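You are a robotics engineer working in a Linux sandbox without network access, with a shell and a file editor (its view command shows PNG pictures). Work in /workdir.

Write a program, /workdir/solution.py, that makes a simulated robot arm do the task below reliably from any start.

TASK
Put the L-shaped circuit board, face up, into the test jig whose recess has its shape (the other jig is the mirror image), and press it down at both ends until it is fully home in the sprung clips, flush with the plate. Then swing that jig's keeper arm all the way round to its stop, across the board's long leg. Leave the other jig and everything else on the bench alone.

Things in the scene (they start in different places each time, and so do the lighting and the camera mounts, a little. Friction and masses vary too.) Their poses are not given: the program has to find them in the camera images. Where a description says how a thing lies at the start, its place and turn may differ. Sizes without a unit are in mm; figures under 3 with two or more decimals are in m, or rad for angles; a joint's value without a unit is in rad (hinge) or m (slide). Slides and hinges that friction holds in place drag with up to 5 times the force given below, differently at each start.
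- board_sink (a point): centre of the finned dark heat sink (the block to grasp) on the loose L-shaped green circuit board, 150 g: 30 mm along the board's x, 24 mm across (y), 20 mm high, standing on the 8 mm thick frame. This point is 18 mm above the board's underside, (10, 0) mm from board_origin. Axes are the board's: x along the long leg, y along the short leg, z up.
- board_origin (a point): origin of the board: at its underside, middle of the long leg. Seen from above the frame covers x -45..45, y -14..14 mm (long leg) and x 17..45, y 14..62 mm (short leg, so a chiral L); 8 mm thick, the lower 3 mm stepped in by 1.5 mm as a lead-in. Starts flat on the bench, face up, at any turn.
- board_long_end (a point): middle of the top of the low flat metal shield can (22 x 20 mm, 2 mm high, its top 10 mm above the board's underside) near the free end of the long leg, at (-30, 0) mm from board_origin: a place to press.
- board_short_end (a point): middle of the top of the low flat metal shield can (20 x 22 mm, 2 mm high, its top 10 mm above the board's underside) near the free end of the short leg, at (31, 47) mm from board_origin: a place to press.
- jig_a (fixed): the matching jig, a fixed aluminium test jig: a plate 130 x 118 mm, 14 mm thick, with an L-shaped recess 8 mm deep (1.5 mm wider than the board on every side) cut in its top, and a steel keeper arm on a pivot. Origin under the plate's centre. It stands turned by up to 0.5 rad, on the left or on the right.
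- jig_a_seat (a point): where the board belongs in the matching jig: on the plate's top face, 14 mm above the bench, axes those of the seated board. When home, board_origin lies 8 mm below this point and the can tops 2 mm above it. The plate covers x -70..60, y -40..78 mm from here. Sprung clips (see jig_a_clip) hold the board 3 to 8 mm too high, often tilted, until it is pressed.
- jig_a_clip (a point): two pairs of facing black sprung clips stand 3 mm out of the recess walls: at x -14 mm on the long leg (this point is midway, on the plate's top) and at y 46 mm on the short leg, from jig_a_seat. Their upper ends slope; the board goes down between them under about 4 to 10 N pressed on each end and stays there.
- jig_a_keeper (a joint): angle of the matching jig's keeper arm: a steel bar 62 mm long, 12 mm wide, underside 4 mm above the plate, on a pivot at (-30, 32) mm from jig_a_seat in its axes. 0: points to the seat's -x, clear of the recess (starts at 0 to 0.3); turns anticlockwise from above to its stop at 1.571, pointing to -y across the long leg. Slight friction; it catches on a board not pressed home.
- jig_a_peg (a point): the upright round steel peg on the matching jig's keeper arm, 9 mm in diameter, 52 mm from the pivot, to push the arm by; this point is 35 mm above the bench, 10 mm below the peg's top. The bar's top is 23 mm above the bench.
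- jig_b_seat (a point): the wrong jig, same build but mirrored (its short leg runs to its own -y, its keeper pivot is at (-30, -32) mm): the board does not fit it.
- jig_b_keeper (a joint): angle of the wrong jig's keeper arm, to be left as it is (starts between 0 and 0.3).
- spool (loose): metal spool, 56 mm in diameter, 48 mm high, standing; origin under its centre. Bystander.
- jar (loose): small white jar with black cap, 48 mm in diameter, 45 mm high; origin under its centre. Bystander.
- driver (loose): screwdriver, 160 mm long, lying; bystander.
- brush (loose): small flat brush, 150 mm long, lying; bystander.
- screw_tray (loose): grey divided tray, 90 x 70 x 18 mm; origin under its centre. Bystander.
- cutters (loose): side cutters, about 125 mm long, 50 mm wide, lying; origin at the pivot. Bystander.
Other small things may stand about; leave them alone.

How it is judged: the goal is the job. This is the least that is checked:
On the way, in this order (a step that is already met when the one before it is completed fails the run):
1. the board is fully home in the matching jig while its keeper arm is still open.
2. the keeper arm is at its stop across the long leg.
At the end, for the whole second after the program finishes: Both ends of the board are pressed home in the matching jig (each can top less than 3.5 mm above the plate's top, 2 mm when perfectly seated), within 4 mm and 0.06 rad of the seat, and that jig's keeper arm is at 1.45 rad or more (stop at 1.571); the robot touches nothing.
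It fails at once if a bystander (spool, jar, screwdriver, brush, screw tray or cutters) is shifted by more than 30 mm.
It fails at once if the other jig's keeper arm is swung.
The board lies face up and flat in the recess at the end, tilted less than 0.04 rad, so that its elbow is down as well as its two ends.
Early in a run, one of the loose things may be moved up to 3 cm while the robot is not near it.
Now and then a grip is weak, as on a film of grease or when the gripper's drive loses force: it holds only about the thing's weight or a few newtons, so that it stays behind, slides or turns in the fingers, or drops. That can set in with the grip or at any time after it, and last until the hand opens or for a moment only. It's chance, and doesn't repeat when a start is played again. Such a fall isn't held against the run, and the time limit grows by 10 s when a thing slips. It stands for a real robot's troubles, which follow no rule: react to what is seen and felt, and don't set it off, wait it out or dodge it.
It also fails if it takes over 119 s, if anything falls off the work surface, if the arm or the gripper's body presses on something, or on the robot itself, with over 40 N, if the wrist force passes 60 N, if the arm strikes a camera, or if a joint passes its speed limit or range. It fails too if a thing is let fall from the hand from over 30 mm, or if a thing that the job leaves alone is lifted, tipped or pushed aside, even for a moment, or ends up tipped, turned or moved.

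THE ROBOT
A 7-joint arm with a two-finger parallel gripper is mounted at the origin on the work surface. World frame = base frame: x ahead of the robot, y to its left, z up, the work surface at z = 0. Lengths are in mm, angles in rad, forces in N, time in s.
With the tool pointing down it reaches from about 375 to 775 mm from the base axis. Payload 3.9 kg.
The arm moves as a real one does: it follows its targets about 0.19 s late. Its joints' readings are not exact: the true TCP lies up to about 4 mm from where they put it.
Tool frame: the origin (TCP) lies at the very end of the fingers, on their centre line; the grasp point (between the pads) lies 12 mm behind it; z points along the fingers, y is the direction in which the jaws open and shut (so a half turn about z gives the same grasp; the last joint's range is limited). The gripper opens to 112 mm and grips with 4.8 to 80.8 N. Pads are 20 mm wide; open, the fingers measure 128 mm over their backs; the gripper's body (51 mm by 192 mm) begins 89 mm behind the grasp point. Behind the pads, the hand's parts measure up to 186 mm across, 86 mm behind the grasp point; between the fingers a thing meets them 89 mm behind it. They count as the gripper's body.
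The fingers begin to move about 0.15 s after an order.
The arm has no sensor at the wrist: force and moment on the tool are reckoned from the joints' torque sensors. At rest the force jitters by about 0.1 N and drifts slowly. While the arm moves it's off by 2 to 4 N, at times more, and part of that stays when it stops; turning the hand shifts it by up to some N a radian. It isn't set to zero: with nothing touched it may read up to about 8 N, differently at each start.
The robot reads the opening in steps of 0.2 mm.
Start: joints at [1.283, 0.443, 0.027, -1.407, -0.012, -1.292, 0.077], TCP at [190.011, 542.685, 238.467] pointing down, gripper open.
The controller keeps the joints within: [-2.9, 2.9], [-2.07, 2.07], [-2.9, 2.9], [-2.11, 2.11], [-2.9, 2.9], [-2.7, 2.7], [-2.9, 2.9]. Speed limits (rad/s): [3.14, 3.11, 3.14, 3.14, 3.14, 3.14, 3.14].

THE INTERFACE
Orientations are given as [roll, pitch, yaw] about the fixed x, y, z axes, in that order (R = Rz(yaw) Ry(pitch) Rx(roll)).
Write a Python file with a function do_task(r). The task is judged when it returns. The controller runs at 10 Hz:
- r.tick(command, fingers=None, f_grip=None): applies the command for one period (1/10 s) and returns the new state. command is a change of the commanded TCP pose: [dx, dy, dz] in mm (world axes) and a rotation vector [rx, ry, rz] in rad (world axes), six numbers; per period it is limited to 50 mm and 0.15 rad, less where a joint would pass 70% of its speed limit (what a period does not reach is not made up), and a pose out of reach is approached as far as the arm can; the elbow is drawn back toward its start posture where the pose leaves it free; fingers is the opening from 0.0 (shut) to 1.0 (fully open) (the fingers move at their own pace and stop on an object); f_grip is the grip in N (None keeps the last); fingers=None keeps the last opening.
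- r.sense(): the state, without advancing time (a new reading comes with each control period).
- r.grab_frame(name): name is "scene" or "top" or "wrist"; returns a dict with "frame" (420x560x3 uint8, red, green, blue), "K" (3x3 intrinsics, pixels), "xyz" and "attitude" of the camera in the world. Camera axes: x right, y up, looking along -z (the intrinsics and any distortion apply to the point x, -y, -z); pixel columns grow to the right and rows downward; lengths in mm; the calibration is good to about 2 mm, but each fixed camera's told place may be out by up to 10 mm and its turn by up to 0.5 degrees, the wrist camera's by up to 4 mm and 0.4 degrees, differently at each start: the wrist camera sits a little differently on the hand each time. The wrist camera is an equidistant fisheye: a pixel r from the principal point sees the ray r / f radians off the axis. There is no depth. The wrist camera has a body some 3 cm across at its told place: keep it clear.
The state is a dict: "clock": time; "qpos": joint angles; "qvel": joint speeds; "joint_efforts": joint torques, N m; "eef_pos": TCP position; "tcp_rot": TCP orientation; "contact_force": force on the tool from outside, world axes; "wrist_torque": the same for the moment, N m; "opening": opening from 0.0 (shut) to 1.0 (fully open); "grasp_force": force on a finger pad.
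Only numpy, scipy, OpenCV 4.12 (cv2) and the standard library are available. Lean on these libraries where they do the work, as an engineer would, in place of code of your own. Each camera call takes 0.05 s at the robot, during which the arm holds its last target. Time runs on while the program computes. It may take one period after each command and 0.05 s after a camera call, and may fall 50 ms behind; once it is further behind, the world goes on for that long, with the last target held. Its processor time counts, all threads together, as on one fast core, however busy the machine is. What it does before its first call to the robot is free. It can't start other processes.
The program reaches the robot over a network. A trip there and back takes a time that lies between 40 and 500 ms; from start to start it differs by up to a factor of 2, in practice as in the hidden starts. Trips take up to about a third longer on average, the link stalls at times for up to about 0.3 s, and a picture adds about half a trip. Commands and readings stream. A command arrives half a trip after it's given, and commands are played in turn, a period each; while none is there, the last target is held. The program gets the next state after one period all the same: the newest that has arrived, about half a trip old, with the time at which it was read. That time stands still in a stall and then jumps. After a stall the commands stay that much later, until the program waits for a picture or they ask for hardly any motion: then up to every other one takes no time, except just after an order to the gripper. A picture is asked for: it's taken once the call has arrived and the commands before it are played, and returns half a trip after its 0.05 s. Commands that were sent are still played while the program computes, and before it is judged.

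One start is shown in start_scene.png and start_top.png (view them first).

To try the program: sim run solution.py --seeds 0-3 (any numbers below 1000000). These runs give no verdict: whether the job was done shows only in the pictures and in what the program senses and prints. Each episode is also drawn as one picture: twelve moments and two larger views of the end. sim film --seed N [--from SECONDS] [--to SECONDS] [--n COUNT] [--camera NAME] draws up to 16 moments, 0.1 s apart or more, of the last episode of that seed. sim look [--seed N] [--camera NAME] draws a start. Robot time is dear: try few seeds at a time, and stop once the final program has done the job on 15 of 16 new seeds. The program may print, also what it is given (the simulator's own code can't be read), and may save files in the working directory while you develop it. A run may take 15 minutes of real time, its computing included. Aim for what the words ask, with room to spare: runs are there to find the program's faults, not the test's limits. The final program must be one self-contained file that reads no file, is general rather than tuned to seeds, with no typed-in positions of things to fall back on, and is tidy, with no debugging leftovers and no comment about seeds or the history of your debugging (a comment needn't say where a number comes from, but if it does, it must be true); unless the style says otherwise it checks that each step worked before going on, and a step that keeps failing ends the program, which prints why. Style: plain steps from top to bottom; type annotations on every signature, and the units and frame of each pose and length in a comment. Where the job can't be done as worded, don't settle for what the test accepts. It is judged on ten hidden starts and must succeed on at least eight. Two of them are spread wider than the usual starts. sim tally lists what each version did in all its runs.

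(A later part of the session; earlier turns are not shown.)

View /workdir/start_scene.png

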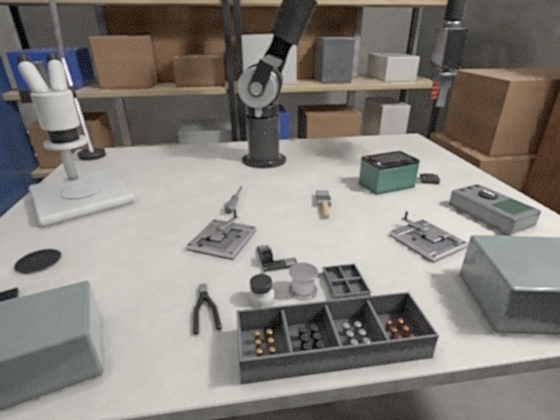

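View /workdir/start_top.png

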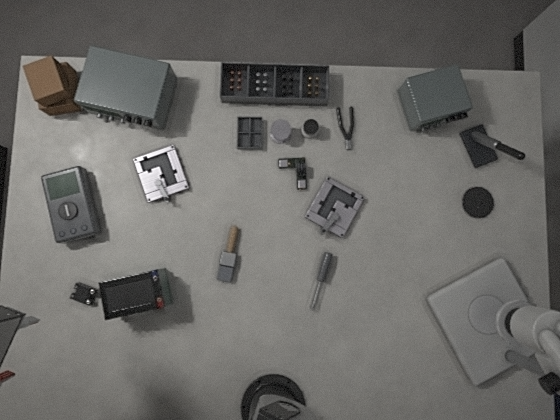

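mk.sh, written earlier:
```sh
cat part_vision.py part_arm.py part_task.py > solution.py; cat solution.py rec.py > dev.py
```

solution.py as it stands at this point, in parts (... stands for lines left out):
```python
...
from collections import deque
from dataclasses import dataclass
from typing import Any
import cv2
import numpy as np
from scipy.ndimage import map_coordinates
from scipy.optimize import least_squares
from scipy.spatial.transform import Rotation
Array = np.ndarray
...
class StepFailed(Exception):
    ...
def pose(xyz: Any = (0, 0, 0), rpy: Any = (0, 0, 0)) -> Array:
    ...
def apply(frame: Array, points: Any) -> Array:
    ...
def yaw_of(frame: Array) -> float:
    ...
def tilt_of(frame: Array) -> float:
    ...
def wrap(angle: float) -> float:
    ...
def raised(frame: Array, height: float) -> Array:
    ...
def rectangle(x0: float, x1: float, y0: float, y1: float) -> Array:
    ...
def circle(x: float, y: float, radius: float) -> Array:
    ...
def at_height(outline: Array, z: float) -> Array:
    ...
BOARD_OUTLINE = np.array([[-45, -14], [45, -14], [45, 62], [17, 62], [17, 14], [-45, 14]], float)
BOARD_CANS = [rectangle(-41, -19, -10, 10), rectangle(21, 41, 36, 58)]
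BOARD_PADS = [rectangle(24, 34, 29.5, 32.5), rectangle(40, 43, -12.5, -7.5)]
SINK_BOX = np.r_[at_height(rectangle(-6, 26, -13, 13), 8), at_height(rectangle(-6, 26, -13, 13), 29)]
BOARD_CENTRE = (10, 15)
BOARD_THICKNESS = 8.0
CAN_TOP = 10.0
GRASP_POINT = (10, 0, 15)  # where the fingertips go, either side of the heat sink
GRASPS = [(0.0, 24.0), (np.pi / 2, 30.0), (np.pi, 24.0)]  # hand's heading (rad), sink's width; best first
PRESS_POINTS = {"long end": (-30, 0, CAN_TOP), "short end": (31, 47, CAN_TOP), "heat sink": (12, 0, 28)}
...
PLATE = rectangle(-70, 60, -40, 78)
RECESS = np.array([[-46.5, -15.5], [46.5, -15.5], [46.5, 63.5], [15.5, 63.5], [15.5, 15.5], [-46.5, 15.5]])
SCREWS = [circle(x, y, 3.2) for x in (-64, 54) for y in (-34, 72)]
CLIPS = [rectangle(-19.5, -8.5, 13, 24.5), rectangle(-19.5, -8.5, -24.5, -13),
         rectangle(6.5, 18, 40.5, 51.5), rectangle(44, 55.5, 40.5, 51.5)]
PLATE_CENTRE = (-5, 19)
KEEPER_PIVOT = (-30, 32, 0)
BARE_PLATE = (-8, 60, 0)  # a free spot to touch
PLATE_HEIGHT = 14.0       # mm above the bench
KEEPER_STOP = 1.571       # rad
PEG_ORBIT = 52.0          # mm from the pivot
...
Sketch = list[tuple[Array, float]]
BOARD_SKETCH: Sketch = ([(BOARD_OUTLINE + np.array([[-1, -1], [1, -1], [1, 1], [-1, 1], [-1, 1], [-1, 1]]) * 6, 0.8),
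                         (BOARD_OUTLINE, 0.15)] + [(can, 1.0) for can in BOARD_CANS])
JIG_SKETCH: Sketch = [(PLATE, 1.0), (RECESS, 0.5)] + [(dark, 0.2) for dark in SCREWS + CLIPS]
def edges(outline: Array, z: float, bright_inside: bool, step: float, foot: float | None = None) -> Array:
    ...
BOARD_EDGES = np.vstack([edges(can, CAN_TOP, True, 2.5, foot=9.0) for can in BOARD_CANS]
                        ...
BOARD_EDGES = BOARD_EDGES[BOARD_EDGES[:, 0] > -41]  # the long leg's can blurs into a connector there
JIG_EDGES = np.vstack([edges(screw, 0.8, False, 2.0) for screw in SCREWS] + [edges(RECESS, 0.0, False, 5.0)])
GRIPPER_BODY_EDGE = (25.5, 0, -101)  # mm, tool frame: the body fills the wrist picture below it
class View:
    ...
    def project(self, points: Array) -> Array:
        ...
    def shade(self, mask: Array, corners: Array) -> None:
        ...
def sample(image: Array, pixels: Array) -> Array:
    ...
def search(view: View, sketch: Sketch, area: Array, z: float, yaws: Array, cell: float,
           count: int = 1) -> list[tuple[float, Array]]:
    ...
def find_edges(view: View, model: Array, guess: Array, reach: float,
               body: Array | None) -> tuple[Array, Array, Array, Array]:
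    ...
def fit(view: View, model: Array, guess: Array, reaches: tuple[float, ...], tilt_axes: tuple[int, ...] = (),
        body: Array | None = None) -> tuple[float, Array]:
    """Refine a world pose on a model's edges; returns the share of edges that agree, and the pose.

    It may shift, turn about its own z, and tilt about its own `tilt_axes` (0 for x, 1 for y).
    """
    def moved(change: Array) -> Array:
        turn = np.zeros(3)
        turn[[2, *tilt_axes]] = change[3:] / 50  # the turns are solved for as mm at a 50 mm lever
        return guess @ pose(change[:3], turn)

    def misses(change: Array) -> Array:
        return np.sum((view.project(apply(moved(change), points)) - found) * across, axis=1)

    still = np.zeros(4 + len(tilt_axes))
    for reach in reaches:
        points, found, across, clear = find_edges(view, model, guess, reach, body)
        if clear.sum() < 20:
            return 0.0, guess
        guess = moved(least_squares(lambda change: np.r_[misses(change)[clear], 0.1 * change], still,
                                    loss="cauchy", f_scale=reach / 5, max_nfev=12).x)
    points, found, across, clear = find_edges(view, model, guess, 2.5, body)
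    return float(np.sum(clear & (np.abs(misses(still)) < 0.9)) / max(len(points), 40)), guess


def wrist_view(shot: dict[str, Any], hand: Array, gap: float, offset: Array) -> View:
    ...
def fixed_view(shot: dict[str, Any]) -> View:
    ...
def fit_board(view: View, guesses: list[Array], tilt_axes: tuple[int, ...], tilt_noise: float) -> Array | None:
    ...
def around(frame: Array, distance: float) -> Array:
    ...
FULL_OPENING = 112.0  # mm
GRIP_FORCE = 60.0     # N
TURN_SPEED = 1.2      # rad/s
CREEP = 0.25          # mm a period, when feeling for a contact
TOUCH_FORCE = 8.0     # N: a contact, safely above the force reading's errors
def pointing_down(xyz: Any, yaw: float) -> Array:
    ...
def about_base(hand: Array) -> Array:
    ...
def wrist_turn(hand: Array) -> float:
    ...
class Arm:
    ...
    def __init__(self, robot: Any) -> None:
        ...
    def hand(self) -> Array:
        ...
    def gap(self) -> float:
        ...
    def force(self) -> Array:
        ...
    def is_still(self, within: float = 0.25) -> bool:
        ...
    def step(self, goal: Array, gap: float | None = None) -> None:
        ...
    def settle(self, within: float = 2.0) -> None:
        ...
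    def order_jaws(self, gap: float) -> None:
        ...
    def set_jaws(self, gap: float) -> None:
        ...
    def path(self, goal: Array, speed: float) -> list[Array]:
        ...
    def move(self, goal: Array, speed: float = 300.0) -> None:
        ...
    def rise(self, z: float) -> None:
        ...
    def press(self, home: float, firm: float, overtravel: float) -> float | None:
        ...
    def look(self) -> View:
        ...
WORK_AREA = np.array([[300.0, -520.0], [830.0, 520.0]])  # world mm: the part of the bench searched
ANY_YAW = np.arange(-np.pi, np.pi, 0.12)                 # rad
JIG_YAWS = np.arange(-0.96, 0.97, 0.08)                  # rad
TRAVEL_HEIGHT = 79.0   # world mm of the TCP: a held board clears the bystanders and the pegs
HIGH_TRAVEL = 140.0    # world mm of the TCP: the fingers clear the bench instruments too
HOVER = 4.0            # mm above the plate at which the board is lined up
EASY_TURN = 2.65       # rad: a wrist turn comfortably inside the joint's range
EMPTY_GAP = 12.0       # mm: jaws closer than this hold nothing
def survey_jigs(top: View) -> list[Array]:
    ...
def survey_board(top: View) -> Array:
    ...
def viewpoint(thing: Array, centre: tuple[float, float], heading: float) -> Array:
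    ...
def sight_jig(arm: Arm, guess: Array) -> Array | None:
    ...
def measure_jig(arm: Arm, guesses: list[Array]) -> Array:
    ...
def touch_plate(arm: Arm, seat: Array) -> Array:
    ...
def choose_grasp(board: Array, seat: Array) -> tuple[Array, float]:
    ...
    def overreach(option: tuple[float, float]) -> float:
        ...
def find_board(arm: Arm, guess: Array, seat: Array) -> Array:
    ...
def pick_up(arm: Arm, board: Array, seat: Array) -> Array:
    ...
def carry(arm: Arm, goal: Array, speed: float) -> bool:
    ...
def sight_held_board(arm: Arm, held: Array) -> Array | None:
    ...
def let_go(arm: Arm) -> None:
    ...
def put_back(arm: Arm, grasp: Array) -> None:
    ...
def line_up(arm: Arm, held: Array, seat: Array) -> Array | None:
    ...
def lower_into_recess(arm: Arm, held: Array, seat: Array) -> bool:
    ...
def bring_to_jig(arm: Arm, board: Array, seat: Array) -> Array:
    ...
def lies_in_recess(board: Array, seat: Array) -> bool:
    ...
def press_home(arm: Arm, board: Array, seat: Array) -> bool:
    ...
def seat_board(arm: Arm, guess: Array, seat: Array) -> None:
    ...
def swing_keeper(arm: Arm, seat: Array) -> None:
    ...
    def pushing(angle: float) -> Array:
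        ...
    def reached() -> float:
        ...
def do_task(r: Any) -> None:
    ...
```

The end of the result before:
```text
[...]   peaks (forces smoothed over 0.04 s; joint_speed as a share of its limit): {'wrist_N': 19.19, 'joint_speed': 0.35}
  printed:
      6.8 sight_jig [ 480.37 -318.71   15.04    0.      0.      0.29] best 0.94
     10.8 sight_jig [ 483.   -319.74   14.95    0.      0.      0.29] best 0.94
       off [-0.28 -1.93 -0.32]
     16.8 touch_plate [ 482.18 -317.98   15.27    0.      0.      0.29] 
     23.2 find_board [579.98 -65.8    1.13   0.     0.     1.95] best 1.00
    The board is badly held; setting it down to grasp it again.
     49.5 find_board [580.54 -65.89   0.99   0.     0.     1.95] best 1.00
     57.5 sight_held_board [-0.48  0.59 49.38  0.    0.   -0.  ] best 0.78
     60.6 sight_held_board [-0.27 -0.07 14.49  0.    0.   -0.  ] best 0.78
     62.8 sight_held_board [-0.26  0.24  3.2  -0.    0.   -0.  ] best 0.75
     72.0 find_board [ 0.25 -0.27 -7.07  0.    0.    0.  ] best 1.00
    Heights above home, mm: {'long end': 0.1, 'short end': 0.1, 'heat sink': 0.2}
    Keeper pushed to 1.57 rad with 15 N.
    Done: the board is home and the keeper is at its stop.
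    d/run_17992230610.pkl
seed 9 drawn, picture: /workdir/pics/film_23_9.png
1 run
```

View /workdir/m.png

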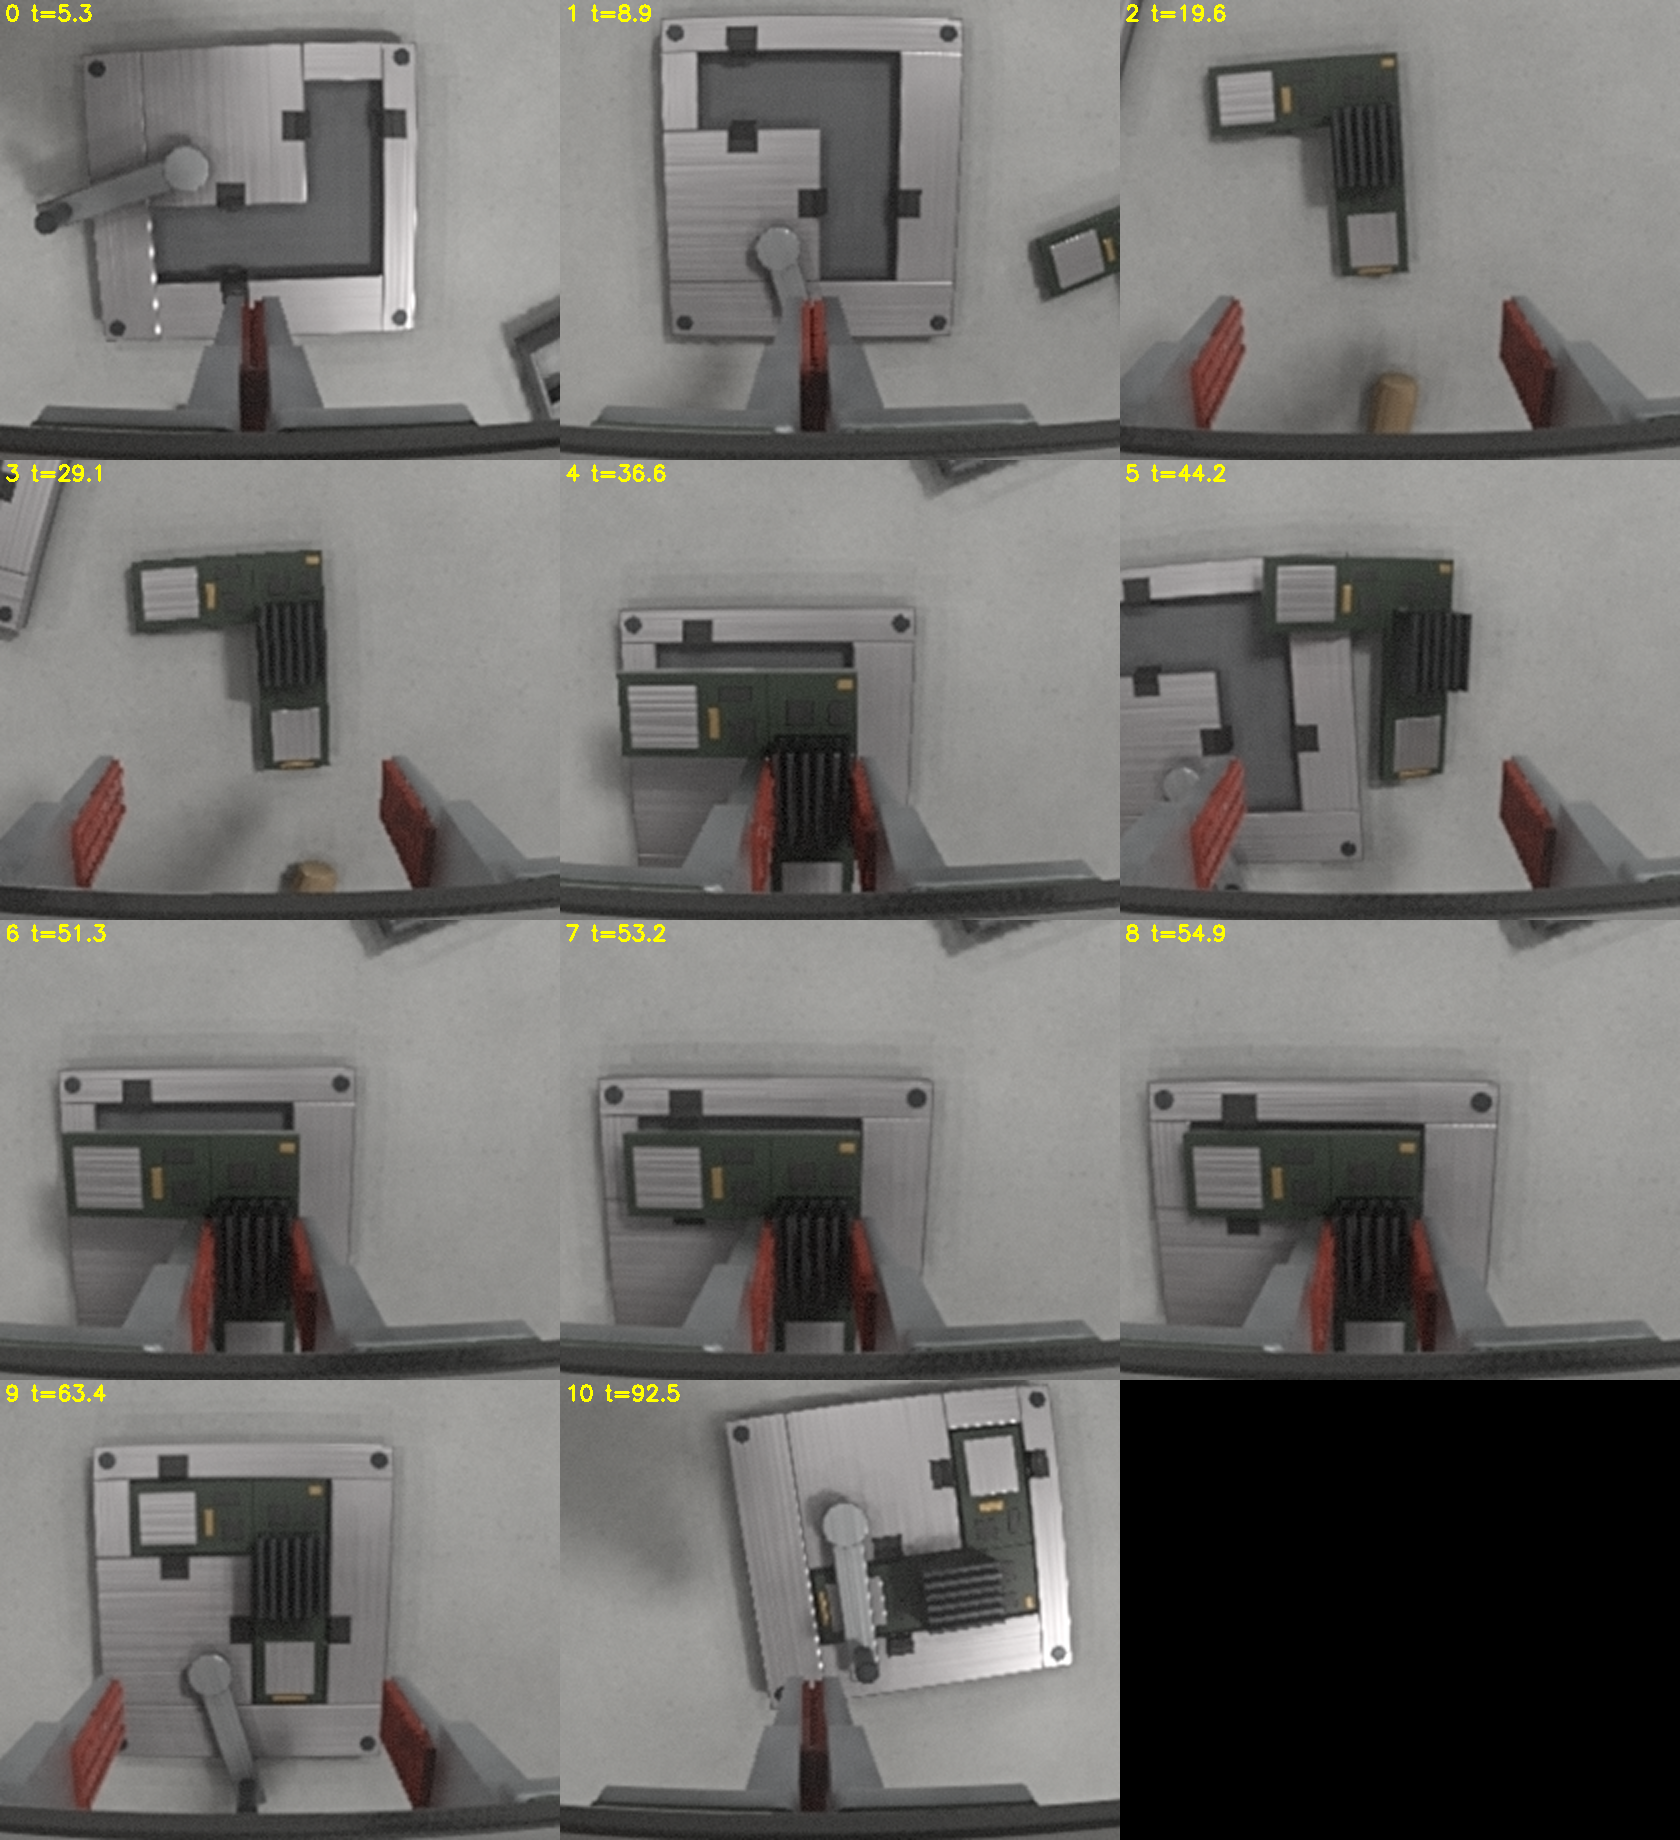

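```bash
cd /workdir; sed -i 's/max(len(points), 40)/max(len(points), 32)/' part_vision.py; sh mk.sh; sed -n 1,262p solution.py
```

```bash
cd /workdir; sed -n '263,$p' solution.py; awk 'length>120' solution.py
```

```text
"""Seat the L-shaped board in its test jig, press it home and swing the keeper across it.

Lengths are in mm, angles in rad, forces in N, times in s. A pose is a 4x4 matrix that maps
a thing's own frame into the world (base) frame, unless its comment names another frame.
"""
from collections import deque
from dataclasses import dataclass
from typing import Any

import cv2
import numpy as np
from scipy.ndimage import map_coordinates
from scipy.optimize import least_squares
from scipy.spatial.transform import Rotation

Array = np.ndarray
cv2.setNumThreads(1)


class StepFailed(Exception):
    """A step kept failing; the message says why."""


# ---------------------------------------------------------------- geometry

def pose(xyz: Any = (0, 0, 0), rpy: Any = (0, 0, 0)) -> Array:
    """Pose from a position (mm) and roll, pitch, yaw (rad), both in the parent frame."""
    matrix = np.eye(4)
    matrix[:3, :3] = Rotation.from_euler("xyz", rpy).as_matrix()
    matrix[:3, 3] = xyz
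    return matrix


def apply(frame: Array, points: Any) -> Array:
    """Points (mm) given in `frame`, expressed in that frame's parent."""
    return np.asarray(points, float) @ frame[:3, :3].T + frame[:3, 3]


def yaw_of(frame: Array) -> float:
    """Heading (rad) of a frame's x axis in its parent."""
    return float(np.arctan2(frame[1, 0], frame[0, 0]))


def tilt_of(frame: Array) -> float:
    """Angle (rad) between a frame's z axis and its parent's."""
    return float(np.arccos(np.clip(frame[2, 2], -1, 1)))


def wrap(angle: float) -> float:
    """The same angle (rad) within -pi..pi."""
    return (angle + np.pi) % (2 * np.pi) - np.pi


def raised(frame: Array, height: float) -> Array:
    """The pose moved up by `height` mm along world z."""
    return pose((0, 0, height)) @ frame


def rectangle(x0: float, x1: float, y0: float, y1: float) -> Array:
    """Corners (mm), anticlockwise, in the frame of the arguments."""
    return np.array([[x0, y0], [x1, y0], [x1, y1], [x0, y1]], float)


def circle(x: float, y: float, radius: float) -> Array:
    """A 16-gon (mm), anticlockwise, in the frame of the arguments."""
    turn = np.linspace(0, 2 * np.pi, 16, endpoint=False)
    return np.c_[x + radius * np.cos(turn), y + radius * np.sin(turn)]


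def at_height(outline: Array, z: float) -> Array:
    """A plane outline (mm) as points at height z (mm) of the same frame."""
    return np.c_[outline, np.full(len(outline), z)]


# ---------------------------------------------------------------- the things

# Board frame (origin at its underside), mm.
BOARD_OUTLINE = np.array([[-45, -14], [45, -14], [45, 62], [17, 62], [17, 14], [-45, 14]], float)
BOARD_CANS = [rectangle(-41, -19, -10, 10), rectangle(21, 41, 36, 58)]
BOARD_PADS = [rectangle(24, 34, 29.5, 32.5), rectangle(40, 43, -12.5, -7.5)]
SINK_BOX = np.r_[at_height(rectangle(-6, 26, -13, 13), 8), at_height(rectangle(-6, 26, -13, 13), 29)]
BOARD_CENTRE = (10, 15)
BOARD_THICKNESS = 8.0
CAN_TOP = 10.0
GRASP_POINT = (10, 0, 15)  # where the fingertips go, either side of the heat sink
GRASPS = [(0.0, 24.0), (np.pi / 2, 30.0), (np.pi, 24.0)]  # hand's heading (rad), sink's width; best first
PRESS_POINTS = {"long end": (-30, 0, CAN_TOP), "short end": (31, 47, CAN_TOP), "heat sink": (12, 0, 28)}

# Seat frame of the matching jig (origin on the plate's top), mm.
PLATE = rectangle(-70, 60, -40, 78)
RECESS = np.array([[-46.5, -15.5], [46.5, -15.5], [46.5, 63.5], [15.5, 63.5], [15.5, 15.5], [-46.5, 15.5]])
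SCREWS = [circle(x, y, 3.2) for x in (-64, 54) for y in (-34, 72)]
CLIPS = [rectangle(-19.5, -8.5, 13, 24.5), rectangle(-19.5, -8.5, -24.5, -13),
         rectangle(6.5, 18, 40.5, 51.5), rectangle(44, 55.5, 40.5, 51.5)]
PLATE_CENTRE = (-5, 19)
KEEPER_PIVOT = (-30, 32, 0)
BARE_PLATE = (-8, 60, 0)  # a free spot to touch
PLATE_HEIGHT = 14.0       # mm above the bench
KEEPER_STOP = 1.571       # rad
PEG_ORBIT = 52.0          # mm from the pivot

# Rough looks from above: outlines (mm, own frame) with a grey value, painted in order.
Sketch = list[tuple[Array, float]]
BOARD_SKETCH: Sketch = ([(BOARD_OUTLINE + np.array([[-1, -1], [1, -1], [1, 1], [-1, 1], [-1, 1], [-1, 1]]) * 6, 0.8),
                         (BOARD_OUTLINE, 0.15)] + [(can, 1.0) for can in BOARD_CANS])
JIG_SKETCH: Sketch = [(PLATE, 1.0), (RECESS, 0.5)] + [(dark, 0.2) for dark in SCREWS + CLIPS]


def edges(outline: Array, z: float, bright_inside: bool, step: float, foot: float | None = None) -> Array:
    """Samples, about `step` mm apart, along an anticlockwise outline at height z (mm, own frame).

    A row holds the point (3), the unit direction from dark to bright (3), the outward unit
    direction (3), and the height at which the edge is seen when its side faces the camera.
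    """
    rows = []
    for a, b in zip(outline, np.roll(outline, -1, axis=0)):
        length = np.linalg.norm(b - a)
        outward = np.array([b[1] - a[1], a[0] - b[0], 0]) / length
        count = max(1, int(length / step))
        for share in (np.arange(count) + 0.5) / count:
            rows.append(np.r_[a + share * (b - a), z, -outward if bright_inside else outward,
                              outward, z if foot is None else foot])
    return np.array(rows)


# The cans and gold pads look the same whatever lies under the board, unlike its outline.
BOARD_EDGES = np.vstack([edges(can, CAN_TOP, True, 2.5, foot=9.0) for can in BOARD_CANS]
                        + [edges(pad, 8.5, True, 2.0) for pad in BOARD_PADS])
BOARD_EDGES = BOARD_EDGES[BOARD_EDGES[:, 0] > -41]  # the long leg's can blurs into a connector there
JIG_EDGES = np.vstack([edges(screw, 0.8, False, 2.0) for screw in SCREWS] + [edges(RECESS, 0.0, False, 5.0)])


# ---------------------------------------------------------------- vision

GRIPPER_BODY_EDGE = (25.5, 0, -101)  # mm, tool frame: the body fills the wrist picture below it


@dataclass
class View:
    """One picture with its calibration."""
    grey: Array     # brightness, 0..255
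    K: Array        # intrinsics, pixels
    camera: Array   # camera pose in the world
    fisheye: bool
    blocked: Array  # non-zero where the hand hides the bench

    def project(self, points: Array) -> Array:
        """Pixels (column, row) of world points (mm)."""
        ray = apply(np.linalg.inv(self.camera), points) * [1, -1, -1]
        off_axis = np.hypot(ray[..., 0], ray[..., 1]) + 1e-9
        scale = np.arctan2(off_axis, ray[..., 2]) / off_axis if self.fisheye else 1 / ray[..., 2]
        return ray[..., :2] * scale[..., None] * self.K.diagonal()[:2] + self.K[:2, 2]

    def shade(self, mask: Array, corners: Array) -> None:
        """Mark in `mask` the pixels covered by a convex body with these world corners (mm)."""
        cv2.fillConvexPoly(mask, cv2.convexHull(self.project(corners).round().astype(np.int32)), 1)


def sample(image: Array, pixels: Array) -> Array:
    """Image values at fractional pixels (column, row)."""
    return map_coordinates(image, [pixels[..., 1], pixels[..., 0]], order=1, mode="nearest")


def search(view: View, sketch: Sketch, area: Array, z: float, yaws: Array, cell: float,
           count: int = 1) -> list[tuple[float, Array]]:
    """The `count` best distinct matches (correlation, world pose) of a sketch lying at height z.

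    `area` is [[x, y] least, [x, y] greatest] of the origin in world mm; `cell` is the grid in mm.
    """
    half = int(max(np.linalg.norm(outline, axis=1).max() for outline, _ in sketch) / cell) + 1
    xs, ys = (np.arange(low - half * cell, high + half * cell, cell) for low, high in area.T)
    x, y = np.meshgrid(xs, ys)
    plan = sample(view.grey, view.project(np.dstack([x, y, np.full_like(x, z)])))
    plan = cv2.GaussianBlur(np.sqrt(plan), (0, 0), 0.7)
    scores = []
    for yaw in yaws:
        fine = np.zeros((4 * (2 * half + 1),) * 2, np.float32)
        for outline, value in sketch:
            corners = apply(pose(rpy=(0, 0, yaw)), at_height(outline, 0))[:, :2]
            cv2.fillPoly(fine, [((corners / cell + half) * 4 + 1.5).round().astype(np.int32)], value)
        cover, paint = (cv2.resize(layer, None, fx=0.25, fy=0.25, interpolation=cv2.INTER_AREA)
                        for layer in (np.float32(fine > 0), fine))
        scores.append(cv2.matchTemplate(plan, paint, cv2.TM_CCOEFF_NORMED, mask=np.uint8(cover > 0.99)))
    scores = np.nan_to_num(np.array(scores), posinf=0, neginf=0)
    matches, near = [], int(20 / cell)
    for _ in range(count):
        turn, row, column = np.unravel_index(scores.argmax(), scores.shape)
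        matches.append((float(scores.max()), pose((xs[column + half], ys[row + half], z), (0, 0, yaws[turn]))))
        scores[:, max(row - near, 0):row + near, max(column - near, 0):column + near] = -1
    return matches


def find_edges(view: View, model: Array, guess: Array, reach: float,
               body: Array | None) -> tuple[Array, Array, Array, Array]:
    """Look up to `reach` pixels across each visible model edge for a step of the right sign.

    Returns the points (mm, own frame), the pixels found, the unit directions across the edges
    in the picture, and whether each step was clear. `body` (own frame) hides what is behind it.
    """
    points = model[:, :3].copy()
    facing = np.sum((apply(np.linalg.inv(guess), view.camera[:3, 3]) - points) * model[:, 6:9], axis=1) > 0
    points[facing, 2] = model[facing, 9]
    hidden = view.blocked.copy()
    if body is not None:
        view.shade(hidden, apply(guess, body))
    pixels = view.project(apply(guess, points))
    across = view.project(apply(guess, points + model[:, 3:6])) - pixels
    across /= np.linalg.norm(across, axis=1, keepdims=True)
    seen = map_coordinates(hidden, pixels.T[::-1], order=0, cval=1) == 0
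    points, pixels, across = points[seen], pixels[seen], across[seen]
    offsets = np.arange(-reach, reach + 0.01, 0.125)
    line = pixels[:, None] + offsets[:, None] * across[:, None]
    bright, dark = sample(view.grey, line + across[:, None]), sample(view.grey, line - across[:, None])
    rise = bright - dark
    best = np.argmax(rise * (1 - 0.3 * (offsets / reach) ** 2), axis=1)
    peak = np.maximum(rise - 0.6 * rise[np.arange(len(best)), best][:, None], 0)
    peak *= np.abs(offsets - offsets[best][:, None]) <= 1.5
    shift = peak @ offsets / (peak.sum(axis=1) + 1e-9)
    clear = (rise > 6 + 0.1 * dark)[np.arange(len(best)), best]
    return points, pixels + shift[:, None] * across, across, clear


def fit(view: View, model: Array, guess: Array, reaches: tuple[float, ...], tilt_axes: tuple[int, ...] = (),
        body: Array | None = None) -> tuple[float, Array]:
    """Refine a world pose on a model's edges; returns the share of edges that agree, and the pose.

    It may shift, turn about its own z, and tilt about its own `tilt_axes` (0 for x, 1 for y).
    """
    def moved(change: Array) -> Array:
        turn = np.zeros(3)
        turn[[2, *tilt_axes]] = change[3:] / 50  # the turns are solved for as mm at a 50 mm lever
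        return guess @ pose(change[:3], turn)

    def misses(change: Array) -> Array:
        return np.sum((view.project(apply(moved(change), points)) - found) * across, axis=1)

    still = np.zeros(4 + len(tilt_axes))
    for reach in reaches:
        points, found, across, clear = find_edges(view, model, guess, reach, body)
        if clear.sum() < 20:
            return 0.0, guess
        guess = moved(least_squares(lambda change: np.r_[misses(change)[clear], 0.1 * change], still,
                                    loss="cauchy", f_scale=reach / 5, max_nfev=12).x)
    points, found, across, clear = find_edges(view, model, guess, 2.5, body)
    return float(np.sum(clear & (np.abs(misses(still)) < 0.9)) / max(len(points), 32)), guess


def wrist_view(shot: dict[str, Any], hand: Array, gap: float, offset: Array) -> View:
    """View from a wrist picture: `hand` is the TCP pose, `gap` the jaws' opening (mm) and
    `offset` the correction of the camera's told place (mm, tool frame)."""
    view = fixed_view(shot)
    view.fisheye = True
    view.camera[:3, 3] += hand[:3, :3] @ offset
    for side in (-1, 1):  # the fingers, tool frame, with a margin
        tip = at_height(rectangle(-13, 13, side * (gap / 2 - 3), side * (gap / 2 + 12)), 2)
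        root = at_height(rectangle(-17, 17, side * (gap / 2 - 3), side * (gap / 2 + 24)), -70)
        view.shade(view.blocked, apply(hand, np.r_[tip, root]))
    view.blocked[int(view.project(apply(hand, GRIPPER_BODY_EDGE))[1]):] = 1
    return view


def fixed_view(shot: dict[str, Any]) -> View:
```

```text
    """View from a picture of a pinhole camera, at its told world pose."""
    grey = cv2.GaussianBlur(cv2.cvtColor(shot["frame"], cv2.COLOR_RGB2GRAY).astype(np.float32), (0, 0), 0.6)
    return View(grey, np.asarray(shot["K"]), pose(shot["xyz"], shot["attitude"]), False,
                np.zeros(grey.shape, np.uint8))


def fit_board(view: View, guesses: list[Array], tilt_axes: tuple[int, ...], tilt_noise: float) -> Array | None:
    """The board's world pose, refined from the best of some guesses, or None if none fits.

    It is taken as level if that fits about as well and its tilt is under `tilt_noise` rad.
    """
    fits = [fit(view, BOARD_EDGES, guess, (8, 6, 4, 2.5), tilt_axes, SINK_BOX) for guess in guesses]
    share, board = max(fits, key=lambda result: result[0])
    level = pose(board[:3, 3], (0, 0, yaw_of(board)))
    level_share, level = fit(view, BOARD_EDGES, level, (6, 4, 2.5), (), SINK_BOX)
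    if level_share - share > (-0.12 if tilt_of(board) < tilt_noise else 0.05):
        share, board = level_share, level
    return board if share > 0.7 else None


def around(frame: Array, distance: float) -> Array:
    """The search area (world mm) reaching `distance` mm each way from a world pose."""
    return frame[:2, 3] + np.array([[-distance], [distance]])


# ---------------------------------------------------------------- the arm

FULL_OPENING = 112.0  # mm
GRIP_FORCE = 60.0     # N
TURN_SPEED = 1.2      # rad/s
CREEP = 0.25          # mm a period, when feeling for a contact
TOUCH_FORCE = 8.0     # N: a contact, safely above the force reading's errors


def pointing_down(xyz: Any, yaw: float) -> Array:
    """TCP pose at xyz (mm), fingers down, tool x heading `yaw` (rad), all in the parent frame."""
    return pose(xyz, (np.pi, 0, yaw))


def about_base(hand: Array) -> Array:
    """A TCP world pose as bearing (rad), radius, height (mm), lean, pitch and wrist turn (rad)."""
    x, y, z = hand[:3, 3]
    roll, pitch, yaw = Rotation.from_matrix(hand[:3, :3]).as_euler("xyz")
    bearing = np.arctan2(y, x)
    return np.array([bearing, np.hypot(x, y), z, wrap(roll - np.pi), pitch, wrap(yaw - bearing)])


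def wrist_turn(hand: Array) -> float:
    """How far (rad) the last joint is from the middle of its range at this TCP world pose."""
    return float(abs(about_base(hand)[5]))


class Arm:
    """Motion and sensing on top of the robot's interface. All poses are TCP poses in the world."""

    def __init__(self, robot: Any) -> None:
        self.robot = robot
        self.state = robot.sense()
        self.recent = deque([self.state], maxlen=4)  # the last distinct readings
        self.target = self.hand()
        self.parked = self.hand()  # out of the top camera's way
        self.camera_offset = np.zeros(3)  # mm, tool frame: true place less told place

    def hand(self) -> Array:
        """The measured pose."""
        return pose(self.state["eef_pos"], self.state["tcp_rot"])

    def gap(self) -> float:
        """The measured opening of the jaws, mm."""
        return self.state["opening"] * FULL_OPENING

    def force(self) -> Array:
        """The measured force on the tool, N, world axes; it has an unknown offset."""
        return np.asarray(self.state["contact_force"])

    def is_still(self, within: float = 0.25) -> bool:
        """Whether the TCP has stayed `within` mm of one place over the last readings."""
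        return bool(np.ptp([state["eef_pos"] for state in self.recent], axis=0).max() < within)

    def step(self, goal: Array, gap: float | None = None) -> None:
        """Command `goal`, and an opening of `gap` mm if given, for one period."""
        turn = Rotation.from_matrix(goal[:3, :3] @ self.target[:3, :3].T).as_rotvec()
        self.state = self.robot.tick(np.r_[goal[:3, 3] - self.target[:3, 3], turn],
                                     fingers=None if gap is None else gap / FULL_OPENING, f_grip=GRIP_FORCE)
        self.target = goal
        if self.state["clock"] > self.recent[-1]["clock"]:
            self.recent.append(self.state)

    def settle(self, within: float = 2.0) -> None:
        """Wait until the arm, touching nothing, is at its target and still to `within` mm."""
        for period in range(25):
            self.step(self.target)
            arrived = np.linalg.norm((self.hand() - self.target)[:3, 3]) < 3
            if period >= 3 and arrived and self.is_still(within):
                return
        if not arrived:  # the controller fell short of the commands and won't make it up
            self.target = self.hand()

    def order_jaws(self, gap: float) -> None:
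        """Send the jaws towards `gap` mm, without waiting for them."""
        self.step(self.target, gap)

    def set_jaws(self, gap: float) -> None:
        """Move the jaws to `gap` mm, or until they have closed on something."""
        self.order_jaws(gap)
        for _ in range(25):
            if abs(self.gap() - gap) < 2 or (gap == 0 and self.state["grasp_force"] > 2):
                return
            self.step(self.target)

    def path(self, goal: Array, speed: float) -> list[Array]:
        """Poses, one a period, easing to `goal` round the base at up to `speed` mm/s.

        The wrist never turns through the gap in its range.
        """
        start = about_base(self.target)
        change = about_base(goal) - start
        turn = max(np.abs(change[3:]).max(), abs(change[0] + change[5]))
        seconds = max(np.linalg.norm((goal - self.target)[:3, 3]) / speed, turn / TURN_SPEED)
        progress = np.convolve(np.ones(int(seconds * 10) + 1), np.hanning(7)[1:-1]).cumsum()
        poses = []
        for share in progress / progress[-1]:
            bearing, radius, z, lean, pitch, wrist = start + change * share
            poses.append(pose((radius * np.cos(bearing), radius * np.sin(bearing), z),
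                              (np.pi + lean, pitch, bearing + wrist)))
        return poses

    def move(self, goal: Array, speed: float = 300.0) -> None:
        """Send a smooth move to `goal` at up to `speed` mm/s."""
        for waypoint in self.path(goal, speed):
            self.step(waypoint)

    def rise(self, z: float) -> None:
        """Go straight up to world height z (mm), unless already there."""
        if z > self.target[2, 3] + 1:
            self.move(raised(self.target, z - self.target[2, 3]), 150)

    def press(self, home: float, firm: float, overtravel: float) -> float | None:
        """From rest, creep down to a contact expected at TCP world height `home` (mm), then back off.

        Above `home` it pushes on with up to `firm` N. Returns the TCP's world height (mm) at the
        stop, or None if nothing was met down to `overtravel` mm below `home`. On a hard stop the
        force climbs for as long as the target stays below it, so there is no dwell.
        """
        unloaded = self.force()[2]
        stop = None
        for _ in range(150):
            z = self.hand()[2, 3]
            if self.force()[2] - unloaded > (firm if z > home + 0.8 else TOUCH_FORCE):
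                stop = z
            if stop is not None or z < home - overtravel:
                break
            self.step(raised(self.target, -np.clip(self.target[2, 3] - (z - 5), 0, CREEP)))
        self.step(raised(self.target, z + 1.5 - self.target[2, 3]))
        return stop

    def look(self) -> View:
        """Come to rest and take a wrist picture."""
        self.settle(0.7)
        shot = self.robot.grab_frame("wrist")
        self.state = self.robot.sense()
        return wrist_view(shot, self.hand(), self.gap(), self.camera_offset)


# ---------------------------------------------------------------- the steps

WORK_AREA = np.array([[300.0, -520.0], [830.0, 520.0]])  # world mm: the part of the bench searched
ANY_YAW = np.arange(-np.pi, np.pi, 0.12)                 # rad
JIG_YAWS = np.arange(-0.96, 0.97, 0.08)                  # rad
TRAVEL_HEIGHT = 79.0   # world mm of the TCP: a held board clears the bystanders and the pegs
HIGH_TRAVEL = 140.0    # world mm of the TCP: the fingers clear the bench instruments too
HOVER = 4.0            # mm above the plate at which the board is lined up
EASY_TURN = 2.65       # rad: a wrist turn comfortably inside the joint's range
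EMPTY_GAP = 12.0       # mm: jaws closer than this hold nothing


def survey_jigs(top: View) -> list[Array]:
    """Rough world poses of the likeliest seats in the top picture, best first."""
    return [seat for _, seat in search(top, JIG_SKETCH, WORK_AREA, PLATE_HEIGHT, JIG_YAWS, 2.5, count=3)]


def survey_board(top: View) -> Array:
    """Rough world pose of the board in the top picture."""
    return raised(search(top, BOARD_SKETCH, WORK_AREA, BOARD_THICKNESS, ANY_YAW, 2.5)[0][1], -BOARD_THICKNESS)


def viewpoint(thing: Array, centre: tuple[float, float], heading: float) -> Array:
    """TCP world pose, at world `heading` (rad), showing the wrist camera a thing clear of the hand.

    `thing` is its world pose and `centre` its middle (mm, own frame).
    """
    x, y, _ = apply(thing, (*centre, 0))
    return pointing_down((x, y, TRAVEL_HEIGHT), heading) @ pose((-33, 0, 0))


def sight_jig(arm: Arm, guess: Array) -> Array | None:
    """World pose of the seat from a wrist picture, or None if the matching jig isn't near `guess`."""
    view = arm.look()
    yaws = yaw_of(guess) + np.arange(-0.15, 0.16, 0.05)
    rough = search(view, JIG_SKETCH, around(guess, 40), PLATE_HEIGHT, yaws, 2.0)[0][1]
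    share, seat = fit(view, JIG_EDGES, rough, (6, 4, 2.5))
    return seat if share > 0.6 else None


def measure_jig(arm: Arm, guesses: list[Array]) -> Array:
    """World pose of the matching jig's seat, seen twice with the hand a quarter turn apart.

    The jig stays put, so the two sightings differ by the error in the camera's told place,
    which turns with the hand; that error is solved for and corrected from here on.
    """
    arm.order_jaws(0)
    for guess in guesses:
        sideways = min((viewpoint(guess, PLATE_CENTRE, yaw_of(guess) + turn) for turn in (np.pi / 2, -np.pi / 2)),
                       key=wrist_turn)
        arm.rise(HIGH_TRAVEL)
        arm.move(raised(sideways, HIGH_TRAVEL - TRAVEL_HEIGHT))
        arm.move(sideways)
        first, first_hand = sight_jig(arm, guess), arm.hand()
        if first is None:
            continue
        arm.move(viewpoint(first, PLATE_CENTRE, yaw_of(first)))
        second, second_hand = sight_jig(arm, first), arm.hand()
        if second is None:
            continue
        arm.camera_offset[:2] = np.linalg.solve((first_hand - second_hand)[:2, :2], (second - first)[:2, 3])
        return pose(second_hand[:3, :3] @ arm.camera_offset) @ second
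    raise StepFailed("the matching jig was not found")


def touch_plate(arm: Arm, seat: Array) -> Array:
    """Feel the plate's height; corrects the camera's height and returns the seat's world pose."""
    spot = pointing_down(apply(seat, BARE_PLATE), 0)
    spot[2, 3] = max(spot[2, 3], PLATE_HEIGHT)
    arm.move(raised(spot, 42))
    arm.move(raised(spot, 7), 120)
    arm.settle()
    z = arm.press(spot[2, 3], TOUCH_FORCE, 10)
    if z is None:
        raise StepFailed("the jig's plate was not felt where it was seen")
    arm.camera_offset[2] = seat[2, 3] - z
    return raised(seat, z - seat[2, 3])


def choose_grasp(board: Array, seat: Array) -> tuple[Array, float]:
    """A grasp on the heat sink that the wrist can turn to both at the board and at the seat (world poses).

    Returns the TCP's world pose and the sink's width (mm) between the jaws.
    """
    def overreach(option: tuple[float, float]) -> float:
        grip = pointing_down(GRASP_POINT, option[0])
        return max(wrist_turn(board @ grip), wrist_turn(seat @ grip), EASY_TURN)

    heading, width = min(GRASPS, key=overreach)
    return board @ pointing_down(GRASP_POINT, heading), width


def find_board(arm: Arm, guess: Array, seat: Array) -> Array:
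    """World pose of the loose board, from a wrist picture taken over the world pose `guess`."""
    for _ in range(4):
        arm.rise(TRAVEL_HEIGHT)
        arm.order_jaws(80)
        over_board = viewpoint(guess, BOARD_CENTRE, yaw_of(choose_grasp(guess, seat)[0]))
        if arm.target[2, 3] > HIGH_TRAVEL:
            arm.move(raised(over_board, HIGH_TRAVEL - TRAVEL_HEIGHT))
        arm.move(over_board)
        view = arm.look()
        matches = search(view, BOARD_SKETCH, around(guess, 100), BOARD_THICKNESS, ANY_YAW, 2.0, count=3)
        guesses = [guess] + [raised(match, -BOARD_THICKNESS) for _, match in matches]
        board = fit_board(view, guesses, tilt_axes=(0, 1), tilt_noise=0.18)
        if board is None:
            arm.rise(HIGH_TRAVEL)
            arm.move(arm.parked)
            arm.settle()
            guess = survey_board(fixed_view(arm.robot.grab_frame("top")))
        elif np.linalg.norm((board - guess)[:2, 3]) > 60:
            guess = board
        else:
            return board
    raise StepFailed("the board was not found lying face up")


def pick_up(arm: Arm, board: Array, seat: Array) -> Array:
    """Close on the heat sink of the board at this world pose; returns its pose in the tool frame."""
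    grasp, width = choose_grasp(board, seat)
    arm.order_jaws(width + 15)
    arm.move(grasp @ pose((0, 0, -45)))
    arm.move(grasp, 100)
    arm.settle()
    arm.set_jaws(0)
    return np.linalg.inv(grasp) @ board


def carry(arm: Arm, goal: Array, speed: float) -> bool:
    """Move the TCP to a world pose at up to `speed` mm/s; stops and is False if the jaws run empty."""
    for waypoint in arm.path(goal, speed):
        if arm.gap() < EMPTY_GAP:
            return False
        arm.step(waypoint)
    return True


def sight_held_board(arm: Arm, held: Array) -> Array | None:
    """The board's pose in the tool frame, seen afresh: it may have slid or turned from `held`."""
    view = arm.look()
    if arm.gap() < EMPTY_GAP:
        return None
    slips = [pose((0, 0, slide), (0, turn, 0)) for slide in (0, 7) for turn in (0, -0.25, 0.25)]
    jaw_axis = int(np.argmax(np.abs(held[1, :2])))  # the pads let the board turn about this axis only
    board = fit_board(view, [arm.hand() @ slip @ held for slip in slips], (jaw_axis,), tilt_noise=0.05)
    return None if board is None else np.linalg.inv(arm.hand()) @ board


def let_go(arm: Arm) -> None:
    """Open the jaws just clear of the heat sink."""
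    arm.set_jaws(max(arm.gap(), 24) + 14)


def put_back(arm: Arm, grasp: Array) -> None:
    """Set a badly held board down where it was taken; `grasp` is the TCP's world pose there."""
    arm.rise(TRAVEL_HEIGHT)
    carry(arm, raised(grasp, TRAVEL_HEIGHT - grasp[2, 3]), 200)
    carry(arm, raised(grasp, 25), 60)
    arm.settle()
    if arm.gap() >= EMPTY_GAP:
        arm.press(grasp[2, 3], TOUCH_FORCE, 2)
        let_go(arm)


def line_up(arm: Arm, held: Array, seat: Array) -> Array | None:
    """Bring the held board just over the recess by sight.

    `held` and the result are the board's pose in the tool frame; None if it can't be seen or lined up.
    """
    hover = raised(seat, HOVER)
    for tolerance in (0.8, 0.8, 0.9, 1.1, 1.3, 1.5):  # mm
        held = sight_held_board(arm, held)
        if held is None:
            return None
        board = arm.hand() @ held
        error = np.linalg.inv(hover) @ board
        if (np.hypot(*error[:2, 3]) < tolerance and abs(yaw_of(error)) < tolerance / 60
                and error[2, 3] < 4 and tilt_of(error) < 0.08):
            return held
        halt = 10 if error[2, 3] > 18 else 0  # mm short, in case the board slides on the long way down
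        carry(arm, raised(hover, halt) @ np.linalg.inv(board) @ arm.target, 100)
    return None


def lower_into_recess(arm: Arm, held: Array, seat: Array) -> bool:
    """Line the held board up, push it into the recess and let go; False if it is lost or badly held."""
    for last_try in (False, True):
        held = line_up(arm, held, seat)
        if held is None:
            return False
        hovering = arm.target
        home = arm.hand()[2, 3] - (arm.hand() @ held - seat)[2, 3] - BOARD_THICKNESS
        stop = arm.press(home, 14, 4)
        if stop is None or stop < home + 3 or last_try:
            break
        print("The board caught on the way in; lifting it to line it up again.")
        carry(arm, hovering, 60)
    let_go(arm)
    return True


def bring_to_jig(arm: Arm, board: Array, seat: Array) -> Array:
    """One try at taking the board into the recess; returns the world pose at which to look for it next."""
    held = pick_up(arm, board, seat)
    grasp = arm.target
    height = TRAVEL_HEIGHT - GRASP_POINT[2]  # world mm of the carried board's underside
    if (carry(arm, raised(grasp, height - board[2, 3]), 120)
            and carry(arm, raised(seat, height - seat[2, 3]) @ np.linalg.inv(held), 250)
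            and lower_into_recess(arm, held, seat)):
        return raised(seat, -BOARD_THICKNESS)
    if arm.gap() < EMPTY_GAP:
        print("The board slipped out of the fingers.")
        last_held = arm.hand() @ held
        return pose((*last_held[:2, 3], 0), (0, 0, yaw_of(last_held)))
    print("The board is badly held; setting it down to grasp it again.")
    put_back(arm, grasp)
    return board


def lies_in_recess(board: Array, seat: Array) -> bool:
    """Whether the board (world pose) lies over the seat (world pose), home or still on the clips."""
    error = np.linalg.inv(seat) @ board
    return bool(np.hypot(*error[:2, 3]) < 3.2 and abs(yaw_of(error)) < 0.05 and error[2, 3] < 2
                and tilt_of(error) < 0.2)


def press_home(arm: Arm, board: Array, seat: Array) -> bool:
    """Press both ends, then the heat sink for the elbow; True once each is felt at its seated height.

    `board` and `seat` are world poses.
    """
    arm.order_jaws(0)
    for firm in (15, 22):  # N
        proud = {}
        for name, point in PRESS_POINTS.items():
            spot = pointing_down(apply(raised(seat, -BOARD_THICKNESS), point), 0)
            home = spot[2, 3]
            arm.rise(seat[2, 3] + 36)
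            arm.move(raised(spot, seat[2, 3] + 36 - home))
            arm.set_jaws(0)
            arm.move(raised(spot, 4 + max(apply(board, point)[2] - home, 0)), 100)
            arm.settle()
            stop = arm.press(home, firm, 4)
            if stop is None:
                print(f"The board's {name} was not felt in the jig.")
                return False
            proud[name] = round(float(stop - home), 1)
        print(f"Heights above home, mm: {proud}")
        if max(proud.values()) < 1.0:
            return True
    return False


def seat_board(arm: Arm, guess: Array, seat: Array) -> None:
    """Get the board from near the world pose `guess` fully home at the world pose `seat`."""
    board = find_board(arm, guess, seat)
    for _ in range(6):
        board = find_board(arm, bring_to_jig(arm, board, seat), seat)
        if lies_in_recess(board, seat):
            if press_home(arm, board, seat):
                return
            board = find_board(arm, board, seat)
    raise StepFailed("the board would not go home in the jig")


def swing_keeper(arm: Arm, seat: Array) -> None:
    """Push the keeper's peg round to the stop with the back of the closed fingers."""
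    pivot = seat @ pose(KEEPER_PIVOT)
    standoff = 12.5  # mm from the TCP to the peg's axis: a finger's thickness and the peg's radius
    halfway = pivot @ pointing_down((-PEG_ORBIT, 0, 0), KEEPER_STOP / 2)
    flip = np.pi if wrist_turn(halfway) > np.pi / 2 else 0.0  # the other finger, to spare the wrist

    def pushing(angle: float) -> Array:
        """The TCP's world pose that has the keeper at `angle` rad."""
        return pivot @ pose(rpy=(0, 0, angle)) @ pointing_down((-PEG_ORBIT, standoff, 18), flip)

    def reached() -> float:
        """The keeper angle (rad) that the measured TCP stands for."""
        x, y, _ = apply(np.linalg.inv(pivot), arm.hand()[:3, 3])
        return float(np.arctan2(-y, -x) + np.arctan2(standoff, PEG_ORBIT))

    for overshoot in (0.06, 0.1):  # rad of target beyond the stop, taken up by the arm's give
        angle = -0.2
        arm.rise(seat[2, 3] + 48)
        arm.move(raised(pushing(angle), 30))
        arm.move(pushing(angle), 100)
        arm.settle()
        unloaded = arm.force()
        for _ in range(200):
            at_end = angle >= KEEPER_STOP + overshoot and arm.is_still()
            if at_end or np.linalg.norm(arm.force() - unloaded) > 24:
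                break
            pace = 0.04 if angle < KEEPER_STOP - 0.15 else 0.02
            angle = max(angle, min(angle + pace, reached() + 0.25, KEEPER_STOP + overshoot))
            arm.step(pushing(angle))
        final, loaded = reached(), arm.force()
        arm.move(pushing(final - 0.15), 60)
        arm.settle()
        push = float((arm.force() - loaded) @ seat[:3, 0])  # at the stop the push is along the seat's x
        print(f"Keeper pushed to {final:.2f} rad with {push:.0f} N.")
        arm.rise(TRAVEL_HEIGHT)
        if final > KEEPER_STOP - 0.06 and push > 3:
            return
    raise StepFailed("the keeper did not reach its stop")


def do_task(r: Any) -> None:
    """Do the whole job with the robot `r`."""
    arm = Arm(r)
    try:
        top = fixed_view(r.grab_frame("top"))
        seat = measure_jig(arm, survey_jigs(top))
        seat = touch_plate(arm, seat)
        seat_board(arm, survey_board(top), seat)
        swing_keeper(arm, seat)
        print("Done: the board is home and the keeper is at its stop.")
    except StepFailed as failure:
        print(f"Stopped: {failure}.")
        arm.rise(TRAVEL_HEIGHT)
    arm.settle()
```

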